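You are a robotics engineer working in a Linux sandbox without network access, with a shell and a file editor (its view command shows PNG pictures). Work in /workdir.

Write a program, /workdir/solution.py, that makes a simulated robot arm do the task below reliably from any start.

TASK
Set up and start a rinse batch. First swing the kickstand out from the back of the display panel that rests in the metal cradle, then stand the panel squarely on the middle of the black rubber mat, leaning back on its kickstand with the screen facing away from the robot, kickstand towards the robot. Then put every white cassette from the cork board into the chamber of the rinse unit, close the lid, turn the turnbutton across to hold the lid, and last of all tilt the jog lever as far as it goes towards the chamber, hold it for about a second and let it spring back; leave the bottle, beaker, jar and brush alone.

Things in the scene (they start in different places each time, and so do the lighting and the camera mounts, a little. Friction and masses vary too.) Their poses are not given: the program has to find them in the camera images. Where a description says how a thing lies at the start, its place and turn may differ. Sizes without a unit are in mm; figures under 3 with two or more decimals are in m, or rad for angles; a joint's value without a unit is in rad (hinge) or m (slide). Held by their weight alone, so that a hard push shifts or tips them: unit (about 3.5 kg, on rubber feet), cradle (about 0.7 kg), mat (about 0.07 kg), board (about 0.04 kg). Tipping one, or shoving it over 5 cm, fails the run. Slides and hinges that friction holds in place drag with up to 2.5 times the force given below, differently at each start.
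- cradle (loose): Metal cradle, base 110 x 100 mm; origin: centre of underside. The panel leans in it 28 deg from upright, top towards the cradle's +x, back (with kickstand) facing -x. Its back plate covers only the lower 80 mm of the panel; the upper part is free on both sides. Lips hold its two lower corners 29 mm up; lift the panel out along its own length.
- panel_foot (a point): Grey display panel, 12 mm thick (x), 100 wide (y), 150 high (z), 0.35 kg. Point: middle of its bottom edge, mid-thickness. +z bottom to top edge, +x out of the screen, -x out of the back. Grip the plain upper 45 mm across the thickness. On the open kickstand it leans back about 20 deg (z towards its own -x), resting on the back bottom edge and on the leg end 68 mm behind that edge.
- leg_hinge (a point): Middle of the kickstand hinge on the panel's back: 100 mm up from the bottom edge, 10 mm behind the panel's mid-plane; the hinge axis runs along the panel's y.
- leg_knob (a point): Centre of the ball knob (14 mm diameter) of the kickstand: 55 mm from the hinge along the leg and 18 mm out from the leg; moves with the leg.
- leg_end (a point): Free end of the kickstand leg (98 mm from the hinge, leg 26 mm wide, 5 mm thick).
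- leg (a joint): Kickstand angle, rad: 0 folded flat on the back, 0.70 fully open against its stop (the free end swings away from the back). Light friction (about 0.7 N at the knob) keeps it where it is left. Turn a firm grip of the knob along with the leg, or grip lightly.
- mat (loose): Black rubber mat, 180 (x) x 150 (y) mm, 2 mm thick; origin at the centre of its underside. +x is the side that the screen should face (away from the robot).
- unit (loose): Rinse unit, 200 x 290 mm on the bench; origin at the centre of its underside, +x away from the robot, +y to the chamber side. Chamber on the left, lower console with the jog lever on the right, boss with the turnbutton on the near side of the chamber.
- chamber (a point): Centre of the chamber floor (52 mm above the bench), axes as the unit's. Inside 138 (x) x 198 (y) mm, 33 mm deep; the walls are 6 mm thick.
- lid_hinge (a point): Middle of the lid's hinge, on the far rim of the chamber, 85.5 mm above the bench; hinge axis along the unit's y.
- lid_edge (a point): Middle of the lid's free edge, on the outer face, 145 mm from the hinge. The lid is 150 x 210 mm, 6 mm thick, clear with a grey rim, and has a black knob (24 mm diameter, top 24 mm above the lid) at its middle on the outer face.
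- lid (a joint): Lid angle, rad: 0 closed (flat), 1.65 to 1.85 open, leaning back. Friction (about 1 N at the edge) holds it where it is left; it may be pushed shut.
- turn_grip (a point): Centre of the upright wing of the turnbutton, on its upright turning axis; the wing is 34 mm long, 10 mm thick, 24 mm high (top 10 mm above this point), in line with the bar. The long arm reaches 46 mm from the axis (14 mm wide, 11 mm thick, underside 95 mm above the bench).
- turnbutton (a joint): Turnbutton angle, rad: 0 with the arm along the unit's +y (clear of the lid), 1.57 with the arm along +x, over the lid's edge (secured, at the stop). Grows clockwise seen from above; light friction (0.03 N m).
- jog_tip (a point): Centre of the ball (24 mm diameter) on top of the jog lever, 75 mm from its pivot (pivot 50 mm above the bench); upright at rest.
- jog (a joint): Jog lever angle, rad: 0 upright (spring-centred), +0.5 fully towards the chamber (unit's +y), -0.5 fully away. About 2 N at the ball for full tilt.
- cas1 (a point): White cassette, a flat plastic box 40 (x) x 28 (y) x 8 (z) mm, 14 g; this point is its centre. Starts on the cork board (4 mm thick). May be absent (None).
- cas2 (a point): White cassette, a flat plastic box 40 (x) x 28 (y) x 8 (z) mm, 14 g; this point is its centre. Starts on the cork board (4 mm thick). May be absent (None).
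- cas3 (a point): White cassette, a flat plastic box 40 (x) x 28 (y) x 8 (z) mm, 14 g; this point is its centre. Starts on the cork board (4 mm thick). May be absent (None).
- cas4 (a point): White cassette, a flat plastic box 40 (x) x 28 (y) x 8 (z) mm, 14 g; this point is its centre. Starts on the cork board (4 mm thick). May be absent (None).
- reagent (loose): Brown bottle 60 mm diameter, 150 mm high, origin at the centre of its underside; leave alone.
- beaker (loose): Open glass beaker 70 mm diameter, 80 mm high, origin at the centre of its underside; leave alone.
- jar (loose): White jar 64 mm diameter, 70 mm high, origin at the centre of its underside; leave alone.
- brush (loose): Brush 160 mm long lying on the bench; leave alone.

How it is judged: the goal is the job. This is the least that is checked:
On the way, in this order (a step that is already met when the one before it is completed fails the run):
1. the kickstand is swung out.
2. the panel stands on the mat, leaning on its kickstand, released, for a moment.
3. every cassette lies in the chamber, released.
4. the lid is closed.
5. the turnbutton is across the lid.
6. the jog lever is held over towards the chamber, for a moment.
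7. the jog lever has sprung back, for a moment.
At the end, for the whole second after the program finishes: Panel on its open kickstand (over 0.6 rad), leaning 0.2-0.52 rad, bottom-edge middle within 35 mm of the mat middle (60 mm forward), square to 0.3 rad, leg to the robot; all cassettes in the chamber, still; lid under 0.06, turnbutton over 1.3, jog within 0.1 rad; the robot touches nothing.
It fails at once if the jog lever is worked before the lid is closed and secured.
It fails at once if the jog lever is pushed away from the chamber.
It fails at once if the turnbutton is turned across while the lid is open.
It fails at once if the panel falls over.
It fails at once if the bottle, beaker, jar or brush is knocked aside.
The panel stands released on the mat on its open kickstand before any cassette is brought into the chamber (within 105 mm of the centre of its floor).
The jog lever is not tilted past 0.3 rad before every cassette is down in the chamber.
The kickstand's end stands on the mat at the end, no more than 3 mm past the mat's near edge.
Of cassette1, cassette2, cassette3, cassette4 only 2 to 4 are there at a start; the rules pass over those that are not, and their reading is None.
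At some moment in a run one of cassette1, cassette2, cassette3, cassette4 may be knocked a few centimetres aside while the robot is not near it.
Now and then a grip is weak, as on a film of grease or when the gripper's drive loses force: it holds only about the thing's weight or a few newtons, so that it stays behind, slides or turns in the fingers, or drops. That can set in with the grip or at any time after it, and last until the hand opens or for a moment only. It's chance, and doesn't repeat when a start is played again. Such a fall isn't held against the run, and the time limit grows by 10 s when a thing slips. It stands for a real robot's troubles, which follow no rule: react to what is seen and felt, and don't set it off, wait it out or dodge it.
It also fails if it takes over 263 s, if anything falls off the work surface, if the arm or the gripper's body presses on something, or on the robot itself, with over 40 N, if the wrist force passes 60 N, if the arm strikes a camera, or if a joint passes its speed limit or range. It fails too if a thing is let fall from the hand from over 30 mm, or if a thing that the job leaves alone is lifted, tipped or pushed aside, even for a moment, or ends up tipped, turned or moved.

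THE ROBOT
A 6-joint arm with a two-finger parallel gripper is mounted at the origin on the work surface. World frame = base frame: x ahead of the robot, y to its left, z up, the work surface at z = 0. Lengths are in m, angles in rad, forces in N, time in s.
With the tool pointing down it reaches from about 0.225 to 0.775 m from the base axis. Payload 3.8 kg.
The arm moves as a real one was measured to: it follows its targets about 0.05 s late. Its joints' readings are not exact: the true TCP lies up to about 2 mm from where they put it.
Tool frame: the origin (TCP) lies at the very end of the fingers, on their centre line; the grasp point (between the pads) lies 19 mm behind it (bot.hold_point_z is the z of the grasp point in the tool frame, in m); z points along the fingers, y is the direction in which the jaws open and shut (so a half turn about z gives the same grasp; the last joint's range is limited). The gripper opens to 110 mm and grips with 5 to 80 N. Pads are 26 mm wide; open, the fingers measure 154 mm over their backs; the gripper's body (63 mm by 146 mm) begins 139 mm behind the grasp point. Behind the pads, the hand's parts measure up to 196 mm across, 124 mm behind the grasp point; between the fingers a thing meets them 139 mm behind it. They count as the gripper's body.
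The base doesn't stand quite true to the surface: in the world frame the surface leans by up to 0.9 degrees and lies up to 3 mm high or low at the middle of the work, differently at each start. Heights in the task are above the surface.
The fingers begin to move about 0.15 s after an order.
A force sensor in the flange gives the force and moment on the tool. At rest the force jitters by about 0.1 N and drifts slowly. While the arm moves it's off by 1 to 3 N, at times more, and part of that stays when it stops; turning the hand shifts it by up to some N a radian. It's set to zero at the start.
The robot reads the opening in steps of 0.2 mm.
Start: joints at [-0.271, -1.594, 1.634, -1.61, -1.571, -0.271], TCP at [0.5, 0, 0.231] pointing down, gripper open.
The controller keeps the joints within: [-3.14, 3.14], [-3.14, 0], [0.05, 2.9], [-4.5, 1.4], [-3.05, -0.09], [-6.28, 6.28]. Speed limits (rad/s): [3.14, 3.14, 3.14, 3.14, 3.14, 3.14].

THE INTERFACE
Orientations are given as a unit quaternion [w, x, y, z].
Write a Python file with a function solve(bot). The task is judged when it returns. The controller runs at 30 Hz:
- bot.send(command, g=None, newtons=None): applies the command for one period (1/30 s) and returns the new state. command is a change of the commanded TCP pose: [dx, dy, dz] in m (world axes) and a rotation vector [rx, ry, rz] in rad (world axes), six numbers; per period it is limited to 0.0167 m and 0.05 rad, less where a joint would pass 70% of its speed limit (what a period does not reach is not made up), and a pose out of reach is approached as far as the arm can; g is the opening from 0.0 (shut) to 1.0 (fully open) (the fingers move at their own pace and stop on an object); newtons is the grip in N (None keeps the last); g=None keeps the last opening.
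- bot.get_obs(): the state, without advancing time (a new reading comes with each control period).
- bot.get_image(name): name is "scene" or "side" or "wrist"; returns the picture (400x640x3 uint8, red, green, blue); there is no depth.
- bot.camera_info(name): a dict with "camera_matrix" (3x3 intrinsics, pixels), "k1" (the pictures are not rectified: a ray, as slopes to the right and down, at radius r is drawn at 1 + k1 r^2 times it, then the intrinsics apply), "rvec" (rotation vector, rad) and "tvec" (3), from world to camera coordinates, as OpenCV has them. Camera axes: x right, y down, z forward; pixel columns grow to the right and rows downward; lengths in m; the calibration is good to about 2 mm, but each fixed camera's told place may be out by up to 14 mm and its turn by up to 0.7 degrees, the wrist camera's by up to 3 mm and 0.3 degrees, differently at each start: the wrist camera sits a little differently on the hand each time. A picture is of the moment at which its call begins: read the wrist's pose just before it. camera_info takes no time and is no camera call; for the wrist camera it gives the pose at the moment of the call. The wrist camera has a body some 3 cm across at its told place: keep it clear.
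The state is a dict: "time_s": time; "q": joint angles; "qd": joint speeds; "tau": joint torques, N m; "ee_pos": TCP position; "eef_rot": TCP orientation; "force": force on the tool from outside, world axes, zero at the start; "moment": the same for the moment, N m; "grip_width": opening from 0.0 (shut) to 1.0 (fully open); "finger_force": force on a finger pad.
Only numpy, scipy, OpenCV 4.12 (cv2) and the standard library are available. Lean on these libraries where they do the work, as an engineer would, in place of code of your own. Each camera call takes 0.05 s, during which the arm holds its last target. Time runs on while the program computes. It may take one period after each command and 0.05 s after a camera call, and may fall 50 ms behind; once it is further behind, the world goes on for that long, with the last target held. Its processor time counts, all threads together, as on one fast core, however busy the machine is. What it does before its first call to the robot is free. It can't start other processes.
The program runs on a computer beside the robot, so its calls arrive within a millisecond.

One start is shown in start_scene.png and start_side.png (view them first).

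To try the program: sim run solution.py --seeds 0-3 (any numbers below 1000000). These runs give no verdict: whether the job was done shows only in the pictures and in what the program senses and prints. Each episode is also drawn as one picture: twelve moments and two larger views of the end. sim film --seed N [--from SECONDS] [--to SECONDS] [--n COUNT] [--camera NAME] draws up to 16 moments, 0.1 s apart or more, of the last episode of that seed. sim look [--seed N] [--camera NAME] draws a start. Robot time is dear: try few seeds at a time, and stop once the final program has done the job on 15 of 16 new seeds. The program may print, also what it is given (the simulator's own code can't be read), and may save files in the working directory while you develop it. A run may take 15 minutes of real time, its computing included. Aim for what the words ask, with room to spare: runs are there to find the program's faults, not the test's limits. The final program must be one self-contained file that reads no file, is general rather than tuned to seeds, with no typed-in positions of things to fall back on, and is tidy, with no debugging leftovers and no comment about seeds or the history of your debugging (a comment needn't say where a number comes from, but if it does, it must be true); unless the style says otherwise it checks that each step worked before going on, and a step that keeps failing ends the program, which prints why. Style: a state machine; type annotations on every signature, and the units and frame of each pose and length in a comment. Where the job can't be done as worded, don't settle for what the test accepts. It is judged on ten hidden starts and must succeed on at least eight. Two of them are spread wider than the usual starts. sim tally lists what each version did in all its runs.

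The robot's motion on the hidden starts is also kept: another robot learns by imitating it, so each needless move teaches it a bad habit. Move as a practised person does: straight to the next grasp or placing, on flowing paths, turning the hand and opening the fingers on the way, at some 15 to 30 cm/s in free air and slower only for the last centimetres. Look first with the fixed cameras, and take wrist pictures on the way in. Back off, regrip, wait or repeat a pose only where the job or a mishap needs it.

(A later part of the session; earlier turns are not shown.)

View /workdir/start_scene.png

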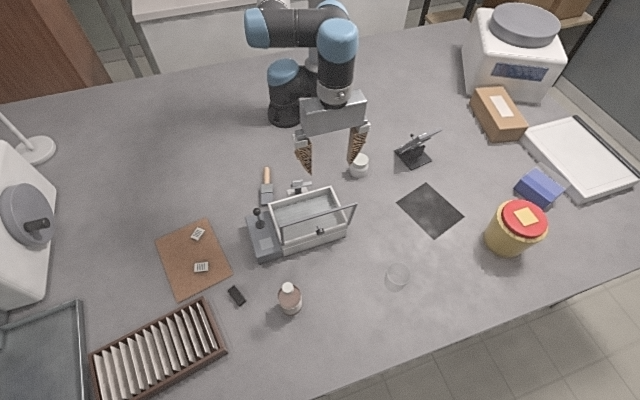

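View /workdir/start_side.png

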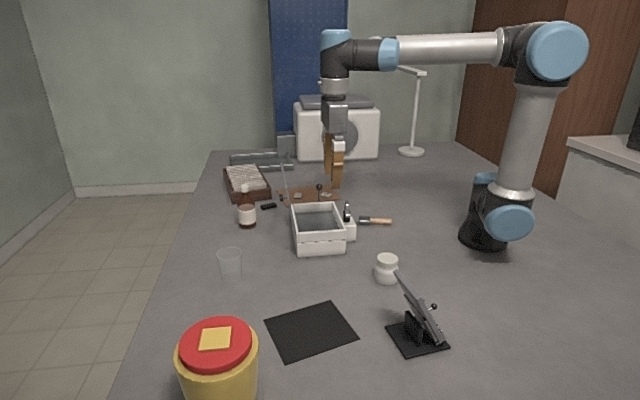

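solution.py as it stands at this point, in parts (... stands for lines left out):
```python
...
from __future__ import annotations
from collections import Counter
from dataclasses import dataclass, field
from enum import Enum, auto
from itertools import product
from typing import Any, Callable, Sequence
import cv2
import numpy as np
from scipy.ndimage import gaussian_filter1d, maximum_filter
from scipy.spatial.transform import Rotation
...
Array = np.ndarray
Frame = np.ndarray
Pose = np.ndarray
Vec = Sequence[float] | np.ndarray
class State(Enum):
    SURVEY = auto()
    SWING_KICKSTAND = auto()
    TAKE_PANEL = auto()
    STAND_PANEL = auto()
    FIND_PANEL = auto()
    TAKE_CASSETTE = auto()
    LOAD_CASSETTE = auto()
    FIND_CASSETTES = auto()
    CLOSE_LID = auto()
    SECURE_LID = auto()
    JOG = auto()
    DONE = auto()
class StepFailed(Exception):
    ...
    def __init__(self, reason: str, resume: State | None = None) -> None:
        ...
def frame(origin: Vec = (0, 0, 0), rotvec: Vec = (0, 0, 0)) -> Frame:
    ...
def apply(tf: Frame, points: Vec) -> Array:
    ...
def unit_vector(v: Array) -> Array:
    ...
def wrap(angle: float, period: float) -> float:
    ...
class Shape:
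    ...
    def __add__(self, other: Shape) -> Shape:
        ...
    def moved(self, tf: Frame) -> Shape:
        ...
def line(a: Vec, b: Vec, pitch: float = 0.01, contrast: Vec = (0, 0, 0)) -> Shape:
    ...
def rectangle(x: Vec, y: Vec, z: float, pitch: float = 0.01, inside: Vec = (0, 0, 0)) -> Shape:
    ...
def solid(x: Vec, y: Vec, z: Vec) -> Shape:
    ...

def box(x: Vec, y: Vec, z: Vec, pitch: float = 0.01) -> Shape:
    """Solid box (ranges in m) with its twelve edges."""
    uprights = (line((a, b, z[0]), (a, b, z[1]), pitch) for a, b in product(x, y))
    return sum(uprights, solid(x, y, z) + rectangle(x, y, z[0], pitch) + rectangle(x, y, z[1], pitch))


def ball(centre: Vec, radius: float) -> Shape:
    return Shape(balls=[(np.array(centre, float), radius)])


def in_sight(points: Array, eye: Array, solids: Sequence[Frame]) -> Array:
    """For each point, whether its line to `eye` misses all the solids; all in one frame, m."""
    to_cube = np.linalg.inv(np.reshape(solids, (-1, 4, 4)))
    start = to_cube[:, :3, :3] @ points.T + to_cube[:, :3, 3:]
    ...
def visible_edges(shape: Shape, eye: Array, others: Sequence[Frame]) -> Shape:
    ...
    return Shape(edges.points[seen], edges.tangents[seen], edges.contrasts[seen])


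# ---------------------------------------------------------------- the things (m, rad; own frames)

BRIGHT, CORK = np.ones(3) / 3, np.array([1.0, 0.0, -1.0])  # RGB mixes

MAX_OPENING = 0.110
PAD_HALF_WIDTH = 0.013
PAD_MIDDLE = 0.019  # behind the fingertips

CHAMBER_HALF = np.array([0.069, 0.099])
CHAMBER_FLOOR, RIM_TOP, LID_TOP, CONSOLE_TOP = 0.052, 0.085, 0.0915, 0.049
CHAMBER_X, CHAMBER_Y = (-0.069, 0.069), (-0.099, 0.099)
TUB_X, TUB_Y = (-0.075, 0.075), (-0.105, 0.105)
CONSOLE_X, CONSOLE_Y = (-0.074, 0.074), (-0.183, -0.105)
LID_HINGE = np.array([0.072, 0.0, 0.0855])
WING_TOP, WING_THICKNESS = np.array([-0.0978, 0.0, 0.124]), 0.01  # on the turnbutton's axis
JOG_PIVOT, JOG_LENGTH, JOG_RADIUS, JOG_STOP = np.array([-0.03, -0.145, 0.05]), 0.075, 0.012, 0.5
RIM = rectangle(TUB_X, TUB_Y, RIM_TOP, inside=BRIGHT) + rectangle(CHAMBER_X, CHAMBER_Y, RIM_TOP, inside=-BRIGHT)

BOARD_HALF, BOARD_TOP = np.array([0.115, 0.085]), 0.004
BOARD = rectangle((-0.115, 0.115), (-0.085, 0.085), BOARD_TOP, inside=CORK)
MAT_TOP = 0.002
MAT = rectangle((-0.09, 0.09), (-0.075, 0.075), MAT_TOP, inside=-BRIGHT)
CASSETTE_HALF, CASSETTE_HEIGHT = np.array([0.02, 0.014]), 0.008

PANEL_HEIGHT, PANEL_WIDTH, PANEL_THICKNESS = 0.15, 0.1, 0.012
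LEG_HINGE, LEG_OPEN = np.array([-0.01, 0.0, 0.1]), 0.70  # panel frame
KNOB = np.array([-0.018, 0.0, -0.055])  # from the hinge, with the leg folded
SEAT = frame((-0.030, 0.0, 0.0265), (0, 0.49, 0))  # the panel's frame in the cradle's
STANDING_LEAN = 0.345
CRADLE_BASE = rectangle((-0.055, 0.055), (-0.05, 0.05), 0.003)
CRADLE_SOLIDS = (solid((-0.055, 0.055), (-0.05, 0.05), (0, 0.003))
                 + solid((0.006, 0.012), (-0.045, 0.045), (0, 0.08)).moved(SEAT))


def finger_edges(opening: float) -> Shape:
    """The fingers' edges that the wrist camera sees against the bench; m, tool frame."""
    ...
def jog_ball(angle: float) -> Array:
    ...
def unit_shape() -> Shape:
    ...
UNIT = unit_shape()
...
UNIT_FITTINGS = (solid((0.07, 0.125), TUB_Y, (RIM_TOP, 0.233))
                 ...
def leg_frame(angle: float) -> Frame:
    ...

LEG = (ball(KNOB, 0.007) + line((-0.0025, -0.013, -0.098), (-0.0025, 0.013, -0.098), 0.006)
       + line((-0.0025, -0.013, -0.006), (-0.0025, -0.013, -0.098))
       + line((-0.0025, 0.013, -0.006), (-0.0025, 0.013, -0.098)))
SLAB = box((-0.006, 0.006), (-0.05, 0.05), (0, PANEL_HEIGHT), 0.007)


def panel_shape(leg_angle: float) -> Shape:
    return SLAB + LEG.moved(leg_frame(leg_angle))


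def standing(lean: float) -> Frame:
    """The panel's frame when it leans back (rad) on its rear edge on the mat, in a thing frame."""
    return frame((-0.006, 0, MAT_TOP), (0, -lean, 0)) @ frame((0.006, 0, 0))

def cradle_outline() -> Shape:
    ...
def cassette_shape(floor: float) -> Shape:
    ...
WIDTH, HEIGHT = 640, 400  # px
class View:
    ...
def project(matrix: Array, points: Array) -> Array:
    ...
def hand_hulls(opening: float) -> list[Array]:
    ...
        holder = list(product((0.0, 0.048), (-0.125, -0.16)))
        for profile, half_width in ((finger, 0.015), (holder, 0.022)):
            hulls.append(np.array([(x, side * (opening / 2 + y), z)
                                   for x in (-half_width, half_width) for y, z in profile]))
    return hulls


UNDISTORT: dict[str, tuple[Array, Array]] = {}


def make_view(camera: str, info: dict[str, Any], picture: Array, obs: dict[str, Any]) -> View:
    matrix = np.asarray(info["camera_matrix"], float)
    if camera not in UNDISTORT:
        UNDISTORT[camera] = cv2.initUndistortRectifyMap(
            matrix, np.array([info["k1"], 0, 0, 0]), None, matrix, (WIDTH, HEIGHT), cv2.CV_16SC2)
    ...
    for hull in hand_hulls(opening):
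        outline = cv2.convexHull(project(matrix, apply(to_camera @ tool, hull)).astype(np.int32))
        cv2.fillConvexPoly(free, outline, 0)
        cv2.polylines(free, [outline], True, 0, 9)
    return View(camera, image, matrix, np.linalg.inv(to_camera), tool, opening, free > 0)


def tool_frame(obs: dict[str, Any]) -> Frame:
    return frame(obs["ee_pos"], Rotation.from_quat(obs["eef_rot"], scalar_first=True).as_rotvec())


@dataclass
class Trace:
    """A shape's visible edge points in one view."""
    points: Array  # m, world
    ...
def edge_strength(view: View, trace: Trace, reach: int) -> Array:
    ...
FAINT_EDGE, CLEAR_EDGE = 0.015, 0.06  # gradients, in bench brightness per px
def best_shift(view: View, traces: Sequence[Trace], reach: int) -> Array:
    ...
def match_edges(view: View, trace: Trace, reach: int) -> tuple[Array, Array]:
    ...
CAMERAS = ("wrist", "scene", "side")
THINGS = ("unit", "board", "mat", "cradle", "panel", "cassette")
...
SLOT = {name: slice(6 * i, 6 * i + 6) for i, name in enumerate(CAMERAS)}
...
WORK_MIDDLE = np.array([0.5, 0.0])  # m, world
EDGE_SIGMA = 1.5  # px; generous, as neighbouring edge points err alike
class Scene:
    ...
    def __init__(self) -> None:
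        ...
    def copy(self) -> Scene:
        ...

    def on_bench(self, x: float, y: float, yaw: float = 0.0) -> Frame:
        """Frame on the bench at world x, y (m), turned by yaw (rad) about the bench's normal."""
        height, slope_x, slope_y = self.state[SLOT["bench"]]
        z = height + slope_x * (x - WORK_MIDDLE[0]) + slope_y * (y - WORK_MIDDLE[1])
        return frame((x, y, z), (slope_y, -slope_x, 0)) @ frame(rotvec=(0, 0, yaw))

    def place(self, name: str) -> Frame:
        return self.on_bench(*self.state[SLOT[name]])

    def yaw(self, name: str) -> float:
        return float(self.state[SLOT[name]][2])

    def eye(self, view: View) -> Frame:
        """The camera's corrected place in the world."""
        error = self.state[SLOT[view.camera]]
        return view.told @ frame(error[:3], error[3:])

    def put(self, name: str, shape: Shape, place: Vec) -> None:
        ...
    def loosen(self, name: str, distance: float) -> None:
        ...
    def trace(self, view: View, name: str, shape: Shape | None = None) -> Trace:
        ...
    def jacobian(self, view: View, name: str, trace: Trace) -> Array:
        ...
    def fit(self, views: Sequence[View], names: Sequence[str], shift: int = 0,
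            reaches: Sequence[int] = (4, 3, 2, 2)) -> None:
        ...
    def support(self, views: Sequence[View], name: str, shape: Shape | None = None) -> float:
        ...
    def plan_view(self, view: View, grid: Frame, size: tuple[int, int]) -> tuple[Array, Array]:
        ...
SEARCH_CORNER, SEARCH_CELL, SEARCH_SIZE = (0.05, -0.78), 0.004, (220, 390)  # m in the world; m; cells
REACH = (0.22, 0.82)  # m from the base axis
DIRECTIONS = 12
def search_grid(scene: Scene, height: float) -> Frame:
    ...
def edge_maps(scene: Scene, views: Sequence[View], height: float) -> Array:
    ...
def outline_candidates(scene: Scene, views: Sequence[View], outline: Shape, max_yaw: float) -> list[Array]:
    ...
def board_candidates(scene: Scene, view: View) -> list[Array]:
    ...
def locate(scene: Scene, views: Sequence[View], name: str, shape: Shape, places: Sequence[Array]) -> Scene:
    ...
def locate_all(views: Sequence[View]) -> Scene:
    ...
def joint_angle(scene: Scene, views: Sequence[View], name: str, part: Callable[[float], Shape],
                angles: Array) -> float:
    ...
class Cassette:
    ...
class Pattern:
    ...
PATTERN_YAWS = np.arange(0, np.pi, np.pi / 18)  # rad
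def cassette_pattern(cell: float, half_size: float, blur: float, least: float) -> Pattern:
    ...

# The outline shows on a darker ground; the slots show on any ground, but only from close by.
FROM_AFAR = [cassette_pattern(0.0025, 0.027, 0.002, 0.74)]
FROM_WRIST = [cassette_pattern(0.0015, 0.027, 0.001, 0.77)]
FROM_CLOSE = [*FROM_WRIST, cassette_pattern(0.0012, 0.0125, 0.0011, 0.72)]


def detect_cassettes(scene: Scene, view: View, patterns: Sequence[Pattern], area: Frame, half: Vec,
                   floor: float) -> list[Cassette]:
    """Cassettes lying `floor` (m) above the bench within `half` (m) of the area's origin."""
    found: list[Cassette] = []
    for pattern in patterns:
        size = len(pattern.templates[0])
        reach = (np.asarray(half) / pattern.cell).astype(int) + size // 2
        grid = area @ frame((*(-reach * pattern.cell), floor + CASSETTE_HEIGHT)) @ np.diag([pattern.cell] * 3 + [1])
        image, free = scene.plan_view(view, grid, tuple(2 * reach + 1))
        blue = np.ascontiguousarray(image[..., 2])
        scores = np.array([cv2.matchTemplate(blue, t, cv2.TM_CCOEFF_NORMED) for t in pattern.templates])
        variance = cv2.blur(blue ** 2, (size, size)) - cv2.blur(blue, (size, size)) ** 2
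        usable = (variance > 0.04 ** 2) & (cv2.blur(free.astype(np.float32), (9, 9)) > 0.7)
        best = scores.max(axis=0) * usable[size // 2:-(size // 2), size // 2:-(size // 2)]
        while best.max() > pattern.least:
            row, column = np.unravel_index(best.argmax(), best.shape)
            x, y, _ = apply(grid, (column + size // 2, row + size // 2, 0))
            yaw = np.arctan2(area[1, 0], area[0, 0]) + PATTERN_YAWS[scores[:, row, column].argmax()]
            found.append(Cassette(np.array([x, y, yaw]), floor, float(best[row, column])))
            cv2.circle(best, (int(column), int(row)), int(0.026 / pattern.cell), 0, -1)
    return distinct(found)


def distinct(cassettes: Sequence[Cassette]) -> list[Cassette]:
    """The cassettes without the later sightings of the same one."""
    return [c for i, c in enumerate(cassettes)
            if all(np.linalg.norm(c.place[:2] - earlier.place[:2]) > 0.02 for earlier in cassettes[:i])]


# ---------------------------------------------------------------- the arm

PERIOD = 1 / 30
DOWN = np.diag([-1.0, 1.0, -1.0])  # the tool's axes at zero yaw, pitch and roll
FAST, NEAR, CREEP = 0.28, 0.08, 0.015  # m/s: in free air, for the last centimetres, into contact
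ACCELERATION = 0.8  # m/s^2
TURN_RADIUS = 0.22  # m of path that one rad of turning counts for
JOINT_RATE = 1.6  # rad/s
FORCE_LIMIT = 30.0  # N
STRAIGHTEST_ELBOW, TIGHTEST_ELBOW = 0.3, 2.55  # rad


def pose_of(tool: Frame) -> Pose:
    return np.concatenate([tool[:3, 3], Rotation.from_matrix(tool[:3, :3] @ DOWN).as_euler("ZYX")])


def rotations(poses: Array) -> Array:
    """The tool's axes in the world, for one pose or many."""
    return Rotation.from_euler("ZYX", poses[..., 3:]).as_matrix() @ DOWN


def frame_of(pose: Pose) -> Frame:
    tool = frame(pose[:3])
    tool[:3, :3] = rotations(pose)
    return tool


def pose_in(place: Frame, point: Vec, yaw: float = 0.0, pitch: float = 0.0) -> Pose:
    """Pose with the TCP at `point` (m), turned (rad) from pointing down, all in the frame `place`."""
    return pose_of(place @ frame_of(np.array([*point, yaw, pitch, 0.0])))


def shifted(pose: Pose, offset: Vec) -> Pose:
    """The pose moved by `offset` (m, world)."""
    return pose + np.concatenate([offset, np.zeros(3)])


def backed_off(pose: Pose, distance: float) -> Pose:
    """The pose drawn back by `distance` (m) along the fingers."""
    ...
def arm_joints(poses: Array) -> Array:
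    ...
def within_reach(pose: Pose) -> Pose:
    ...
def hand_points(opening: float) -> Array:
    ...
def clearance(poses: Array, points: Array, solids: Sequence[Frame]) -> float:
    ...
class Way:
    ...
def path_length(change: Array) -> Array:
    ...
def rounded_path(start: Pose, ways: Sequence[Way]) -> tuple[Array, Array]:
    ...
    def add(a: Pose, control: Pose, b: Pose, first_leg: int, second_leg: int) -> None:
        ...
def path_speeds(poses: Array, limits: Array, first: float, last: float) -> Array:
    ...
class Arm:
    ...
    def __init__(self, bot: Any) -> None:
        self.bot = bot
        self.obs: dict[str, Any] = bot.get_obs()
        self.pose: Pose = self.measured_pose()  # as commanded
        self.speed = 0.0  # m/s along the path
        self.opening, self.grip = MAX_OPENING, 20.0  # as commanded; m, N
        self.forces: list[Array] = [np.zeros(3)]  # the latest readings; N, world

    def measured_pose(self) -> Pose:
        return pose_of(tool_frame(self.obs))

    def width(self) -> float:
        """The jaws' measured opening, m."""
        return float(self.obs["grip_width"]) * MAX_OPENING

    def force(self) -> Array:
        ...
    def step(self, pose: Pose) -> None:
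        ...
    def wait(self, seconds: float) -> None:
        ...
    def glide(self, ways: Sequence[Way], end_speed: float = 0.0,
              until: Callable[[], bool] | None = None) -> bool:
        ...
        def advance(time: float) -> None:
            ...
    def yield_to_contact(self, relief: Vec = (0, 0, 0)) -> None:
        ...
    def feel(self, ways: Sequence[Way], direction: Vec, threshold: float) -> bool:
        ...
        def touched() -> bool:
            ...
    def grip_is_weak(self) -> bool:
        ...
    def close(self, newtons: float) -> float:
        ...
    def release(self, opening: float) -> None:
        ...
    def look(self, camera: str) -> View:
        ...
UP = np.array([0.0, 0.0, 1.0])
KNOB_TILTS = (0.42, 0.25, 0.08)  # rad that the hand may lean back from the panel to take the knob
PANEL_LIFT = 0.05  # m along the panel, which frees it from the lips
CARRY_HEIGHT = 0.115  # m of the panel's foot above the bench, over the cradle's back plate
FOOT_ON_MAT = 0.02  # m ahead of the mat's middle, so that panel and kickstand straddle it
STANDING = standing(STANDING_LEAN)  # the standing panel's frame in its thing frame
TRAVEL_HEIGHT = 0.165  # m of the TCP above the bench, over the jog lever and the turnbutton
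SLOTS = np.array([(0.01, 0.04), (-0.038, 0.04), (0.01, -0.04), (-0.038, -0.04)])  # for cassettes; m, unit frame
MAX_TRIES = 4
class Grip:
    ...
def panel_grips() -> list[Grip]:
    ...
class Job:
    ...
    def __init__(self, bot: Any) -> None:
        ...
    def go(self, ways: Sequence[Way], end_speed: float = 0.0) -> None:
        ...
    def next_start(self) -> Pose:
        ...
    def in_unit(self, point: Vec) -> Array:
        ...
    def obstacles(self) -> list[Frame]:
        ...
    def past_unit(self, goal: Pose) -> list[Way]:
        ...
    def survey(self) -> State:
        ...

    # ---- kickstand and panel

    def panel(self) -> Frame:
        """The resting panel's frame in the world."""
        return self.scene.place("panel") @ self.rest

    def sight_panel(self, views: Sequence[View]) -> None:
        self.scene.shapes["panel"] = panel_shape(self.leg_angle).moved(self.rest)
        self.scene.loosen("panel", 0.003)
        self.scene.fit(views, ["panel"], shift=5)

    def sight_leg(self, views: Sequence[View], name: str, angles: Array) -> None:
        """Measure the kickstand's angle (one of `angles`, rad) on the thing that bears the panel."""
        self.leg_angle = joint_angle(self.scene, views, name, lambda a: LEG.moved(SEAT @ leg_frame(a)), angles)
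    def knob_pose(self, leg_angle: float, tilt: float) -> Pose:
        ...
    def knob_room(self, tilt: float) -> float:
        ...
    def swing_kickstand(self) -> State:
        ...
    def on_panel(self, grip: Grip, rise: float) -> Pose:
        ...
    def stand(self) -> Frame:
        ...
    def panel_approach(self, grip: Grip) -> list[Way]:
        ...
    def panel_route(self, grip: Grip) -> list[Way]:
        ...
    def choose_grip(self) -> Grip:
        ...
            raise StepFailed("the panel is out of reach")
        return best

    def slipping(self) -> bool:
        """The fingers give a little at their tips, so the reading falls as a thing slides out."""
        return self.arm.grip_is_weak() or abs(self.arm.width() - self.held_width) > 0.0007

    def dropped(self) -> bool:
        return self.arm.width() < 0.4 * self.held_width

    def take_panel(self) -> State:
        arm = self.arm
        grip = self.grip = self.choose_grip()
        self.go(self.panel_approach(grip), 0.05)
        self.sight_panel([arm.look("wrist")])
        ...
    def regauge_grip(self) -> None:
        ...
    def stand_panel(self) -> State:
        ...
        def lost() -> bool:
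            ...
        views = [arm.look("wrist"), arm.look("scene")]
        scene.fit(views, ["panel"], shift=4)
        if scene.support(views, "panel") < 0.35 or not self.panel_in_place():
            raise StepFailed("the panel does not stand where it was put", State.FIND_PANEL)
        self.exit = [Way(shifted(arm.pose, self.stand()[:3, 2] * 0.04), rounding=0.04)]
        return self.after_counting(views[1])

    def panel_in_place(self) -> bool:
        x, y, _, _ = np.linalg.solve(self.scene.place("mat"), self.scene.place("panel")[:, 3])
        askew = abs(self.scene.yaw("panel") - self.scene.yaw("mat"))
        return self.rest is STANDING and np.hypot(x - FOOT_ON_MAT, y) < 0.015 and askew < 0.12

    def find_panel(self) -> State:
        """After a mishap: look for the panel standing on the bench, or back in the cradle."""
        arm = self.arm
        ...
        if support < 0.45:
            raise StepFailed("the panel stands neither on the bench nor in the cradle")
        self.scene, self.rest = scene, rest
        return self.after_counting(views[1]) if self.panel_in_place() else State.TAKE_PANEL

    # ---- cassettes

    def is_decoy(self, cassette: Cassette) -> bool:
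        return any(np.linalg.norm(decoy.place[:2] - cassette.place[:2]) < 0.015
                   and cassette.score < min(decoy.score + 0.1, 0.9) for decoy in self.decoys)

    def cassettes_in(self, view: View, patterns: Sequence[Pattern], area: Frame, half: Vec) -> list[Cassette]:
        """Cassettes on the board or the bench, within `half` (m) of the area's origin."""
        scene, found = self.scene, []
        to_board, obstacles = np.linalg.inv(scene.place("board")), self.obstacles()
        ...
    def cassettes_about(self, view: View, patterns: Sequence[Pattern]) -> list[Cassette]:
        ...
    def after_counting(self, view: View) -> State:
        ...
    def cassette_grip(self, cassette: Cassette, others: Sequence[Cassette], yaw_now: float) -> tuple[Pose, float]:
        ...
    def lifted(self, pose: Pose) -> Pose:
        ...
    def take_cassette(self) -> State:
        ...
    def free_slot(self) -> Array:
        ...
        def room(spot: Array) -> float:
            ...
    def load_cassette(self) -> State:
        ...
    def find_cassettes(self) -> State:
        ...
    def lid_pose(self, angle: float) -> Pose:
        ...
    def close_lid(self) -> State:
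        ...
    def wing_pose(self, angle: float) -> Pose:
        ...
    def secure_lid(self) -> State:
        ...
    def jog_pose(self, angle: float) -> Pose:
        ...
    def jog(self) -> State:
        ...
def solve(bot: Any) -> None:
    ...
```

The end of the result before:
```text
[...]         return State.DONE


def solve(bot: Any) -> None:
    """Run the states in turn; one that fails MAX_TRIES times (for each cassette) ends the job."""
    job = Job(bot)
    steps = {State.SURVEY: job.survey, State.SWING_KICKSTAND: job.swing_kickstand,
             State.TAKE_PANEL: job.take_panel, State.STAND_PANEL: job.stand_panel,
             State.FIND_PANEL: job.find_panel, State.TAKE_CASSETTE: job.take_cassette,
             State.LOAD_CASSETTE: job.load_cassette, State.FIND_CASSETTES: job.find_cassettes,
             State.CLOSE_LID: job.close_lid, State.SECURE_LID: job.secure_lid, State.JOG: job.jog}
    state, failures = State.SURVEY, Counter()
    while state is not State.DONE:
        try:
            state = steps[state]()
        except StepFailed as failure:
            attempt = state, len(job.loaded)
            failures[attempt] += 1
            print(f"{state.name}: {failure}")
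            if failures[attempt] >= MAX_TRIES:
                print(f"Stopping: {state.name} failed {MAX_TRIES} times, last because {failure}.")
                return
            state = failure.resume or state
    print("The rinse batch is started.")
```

```bash
cd /workdir && python3 - <<'E'
s=open('solution.py').read()
def r(a,b):
    global s
    assert s.count(a)==1,(a,s.count(a))
    s=s.replace(a,b)
r("half: Vec,\n                   floor: float)","half: Vec,\n                     floor: float)")
r("def ball(centre: Vec, radius: float) -> Shape:\n",'def ball(centre: Vec, radius: float) -> Shape:\n    """Ball at `centre` in the thing\'s frame; m."""\n')
r("def panel_shape(leg_angle: float) -> Shape:\n",'def panel_shape(leg_angle: float) -> Shape:\n    """The panel with its kickstand at an opening angle (rad); panel frame."""\n')
r("def tool_frame(obs: dict[str, Any]) -> Frame:\n",'def tool_frame(obs: dict[str, Any]) -> Frame:\n    """The tool\'s measured frame in the world."""\n')
r("def pose_of(tool: Frame) -> Pose:\n",'def pose_of(tool: Frame) -> Pose:\n    """The tool\'s frame in the world as a Pose (m, rad)."""\n')
r("def frame_of(pose: Pose) -> Frame:\n",'def frame_of(pose: Pose) -> Frame:\n    """A Pose (m, rad) as the tool\'s frame in the world."""\n')
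r("STANDING_LEAN = 0.345\n","STANDING_LEAN = 0.345  # rad\n")
r("UNDISTORT: dict[str, tuple[Array, Array]] = {}\n","UNDISTORT: dict[str, tuple[Array, Array]] = {}  # each camera's pixel maps\n")
r("    def place(self, name: str) -> Frame:\n",'    def place(self, name: str) -> Frame:\n        """A thing\'s frame in the world."""\n')
r("    def yaw(self, name: str) -> float:\n",'    def yaw(self, name: str) -> float:\n        """A thing\'s turn (rad) from the world\'s x axis."""\n')
r("    def measured_pose(self) -> Pose:\n",'    def measured_pose(self) -> Pose:\n        """The tool\'s pose as the joints read it; m and rad, world."""\n')
r("    pose: Pose\n    speed","    pose: Pose  # m and rad, world\n    speed")
r("self.pose: Pose = self.measured_pose()  # as commanded","self.pose: Pose = self.measured_pose()  # as commanded; m and rad, world")
r("    def panel_in_place(self) -> bool:\n",'    def panel_in_place(self) -> bool:\n        """Whether the panel stands within 0.015 m and 0.12 rad of its place on the mat."""\n')
r("    def is_decoy(self, cassette: Cassette) -> bool:\n",'    def is_decoy(self, cassette: Cassette) -> bool:\n        """Whether a sighting is a poor match within 0.015 m of a known look-alike."""\n')
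r("    def dropped(self) -> bool:\n",'    def dropped(self) -> bool:\n        """Whether the jaws have closed on nothing where the thing was."""\n')
r("    def sight_panel(self, views: Sequence[View]) -> None:\n",'    def sight_panel(self, views: Sequence[View]) -> None:\n        """Refine the resting panel\'s place."""\n')
r("MAX_OPENING = 0.110\nPAD_HALF_WIDTH = 0.013\nPAD_MIDDLE = 0.019  # behind the fingertips","MAX_OPENING = 0.110  # m\nPAD_HALF_WIDTH = 0.013  # m\nPAD_MIDDLE = 0.019  # m behind the fingertips")
r("CHAMBER_HALF = np.array([0.069, 0.099])\n","# The unit: m and rad, unit frame.\nCHAMBER_HALF = np.array([0.069, 0.099])\n")
r("BOARD_HALF, BOARD_TOP =","# Board, mat and cassette: m, each in its own frame.\nBOARD_HALF, BOARD_TOP =")
r("PANEL_HEIGHT, PANEL_WIDTH, PANEL_THICKNESS =","# Panel and cradle: m and rad, each in its own frame.\nPANEL_HEIGHT, PANEL_WIDTH, PANEL_THICKNESS =")
r("PERIOD = 1 / 30\n","PERIOD = 1 / 30  # s\n")
open('solution.py','w').write(s)
E
python3 -c "import solution" && awk 'length>120' solution.py; python3 -m pyflakes solution.py 2>&1 | head; time sim run solution.py --seeds 100-103
```

```text
seed 100: ran (39.58 s, 1.04 s of it while the program computed)
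  peaks (forces smoothed over 0.04 s; joint_speed as a share of its limit): {'wrist_N': 13.94, 'joint_speed': 0.45}
  printed:
    The rinse batch is started.
seed 101: ran (40.61 s, 0.47 s of it while the program computed)
  peaks (forces smoothed over 0.04 s; joint_speed as a share of its limit): {'wrist_N': 9.81, 'joint_speed': 0.53}
  printed:
    The rinse batch is started.
seed 102: ran (45.56 s, 0.71 s of it while the program computed)
  peaks (forces smoothed over 0.04 s; joint_speed as a share of its limit): {'wrist_N': 12.82, 'joint_speed': 0.51}
  printed:
    The rinse batch is started.
seed 103: ran (51.1 s, 0.77 s of it while the program computed)
  peaks (forces smoothed over 0.04 s; joint_speed as a share of its limit): {'wrist_N': 12.69, 'joint_speed': 0.51}
  printed:
    The rinse batch is started.
seed 100 drawn, picture: /workdir/pics/film_82_100.png
seed 101 drawn, picture: /workdir/pics/film_82_101.png
seed 102 drawn, picture: /workdir/pics/film_82_102.png
seed 103 drawn, picture: /workdir/pics/film_82_103.png
4 run

real	1m29.376s
user	0m0.031s
sys	0m0.012s
```

View /workdir/pics/film_82_100.png

```bash
cd /workdir && sim tally solution.py | tail -20; python3 -c "
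import cv2;print(cv2.imread('pics/film_82_100.png').shape)"
```

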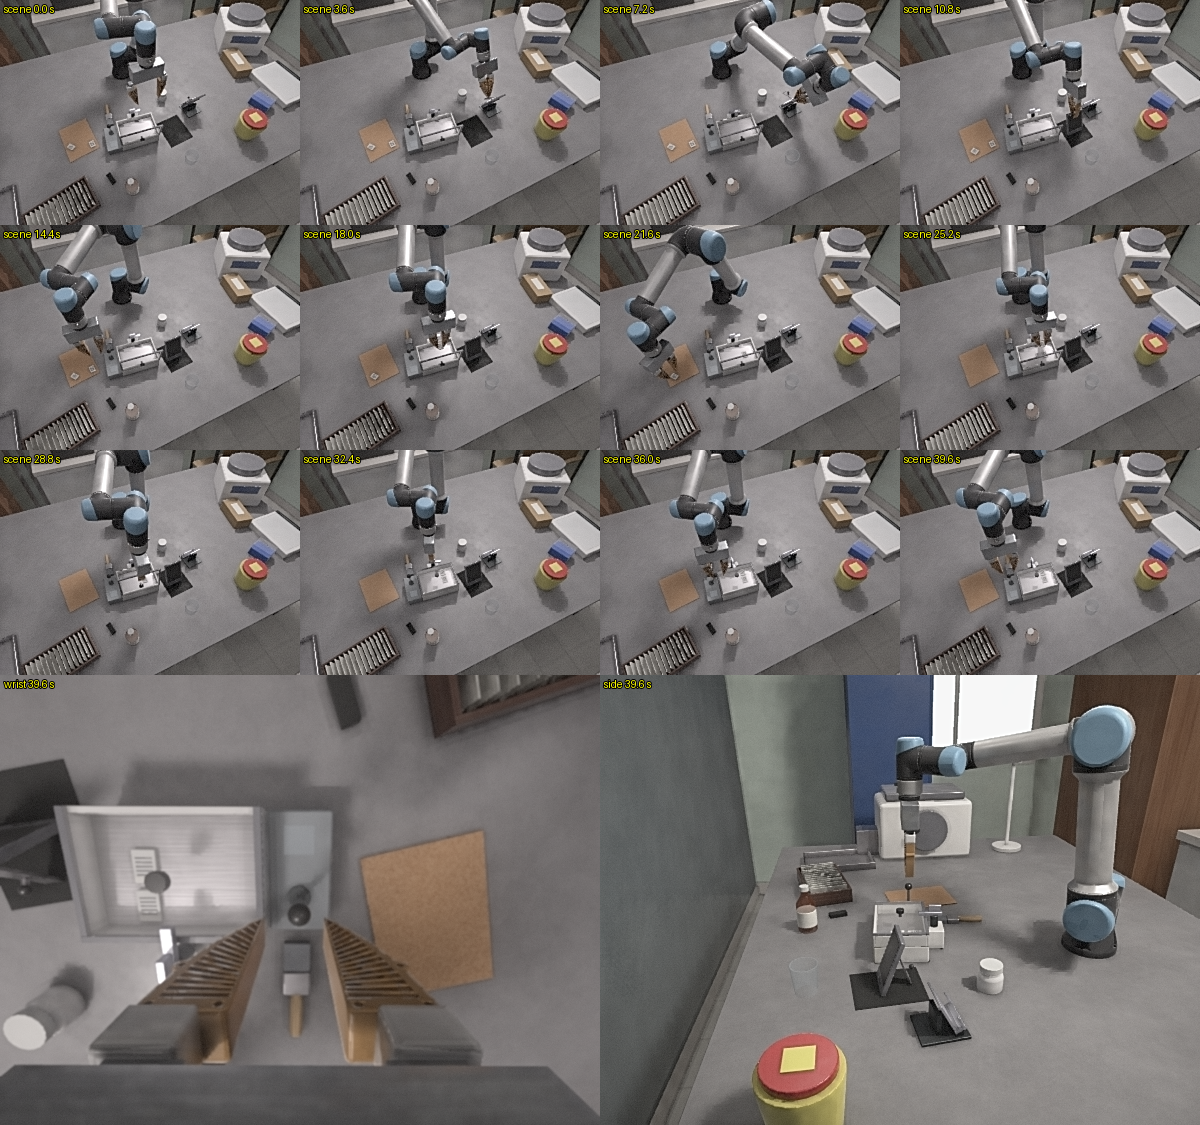

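```text
versions 1-1: 2 runs
version 2, dev/grab.py: 56 runs, on seeds 0-55; peak wrist force 0 N, highest fall 0 mm, largest shift of a thing to be left alone 0 mm
version 3, dev/survey.py: 1 runs, on seeds 5; peak wrist force 3 N, highest fall 0 mm, largest shift of a thing to be left alone 0 mm
version 4, dev/run.py: 1 runs, on seeds 5; peak wrist force 2 N, highest fall 0 mm, largest shift of a thing to be left alone 0 mm
version 5, dev/run.py: 1 runs, on seeds 5; peak wrist force 5 N, highest fall 0 mm, largest shift of a thing to be left alone 1 mm
version 6, dev/run.py: 1 runs, on seeds 5; peak wrist force 10 N, highest fall 0 mm, largest shift of a thing to be left alone 1 mm
version 7, dev/run.py: 2 runs, on seeds 3,10; peak wrist force 13 N, highest fall 0 mm, largest shift of a thing to be left alone 4 mm
version 8, dev/run.py: 1 runs, on seeds 0; peak wrist force 10 N, highest fall 89 mm, largest shift of a thing to be left alone 0 mm
version 9, dev/run.py: 2 runs, on seeds 7,9; peak wrist force 11 N, highest fall 107 mm, largest shift of a thing to be left alone 4 mm
version 10, dev/run.py: 6 runs, on seeds 11-14,16,18; peak wrist force 16 N, highest fall 1 mm, largest shift of a thing to be left alone 8 mm
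version 11, dev/run.py: 4 runs, on seeds 26,28,32,44; peak wrist force 13 N, highest fall 0 mm, largest shift of a thing to be left alone 3 mm
version 12, dev/run.py: 1 runs, on seeds 20; peak wrist force 8 N, highest fall 4 mm, largest shift of a thing to be left alone 2 mm
version 13, solution.py as it stands: 4 runs, on seeds 100-103; peak wrist force 14 N, highest fall 0 mm, largest shift of a thing to be left alone 3 mm
(1125, 1200, 3)
```

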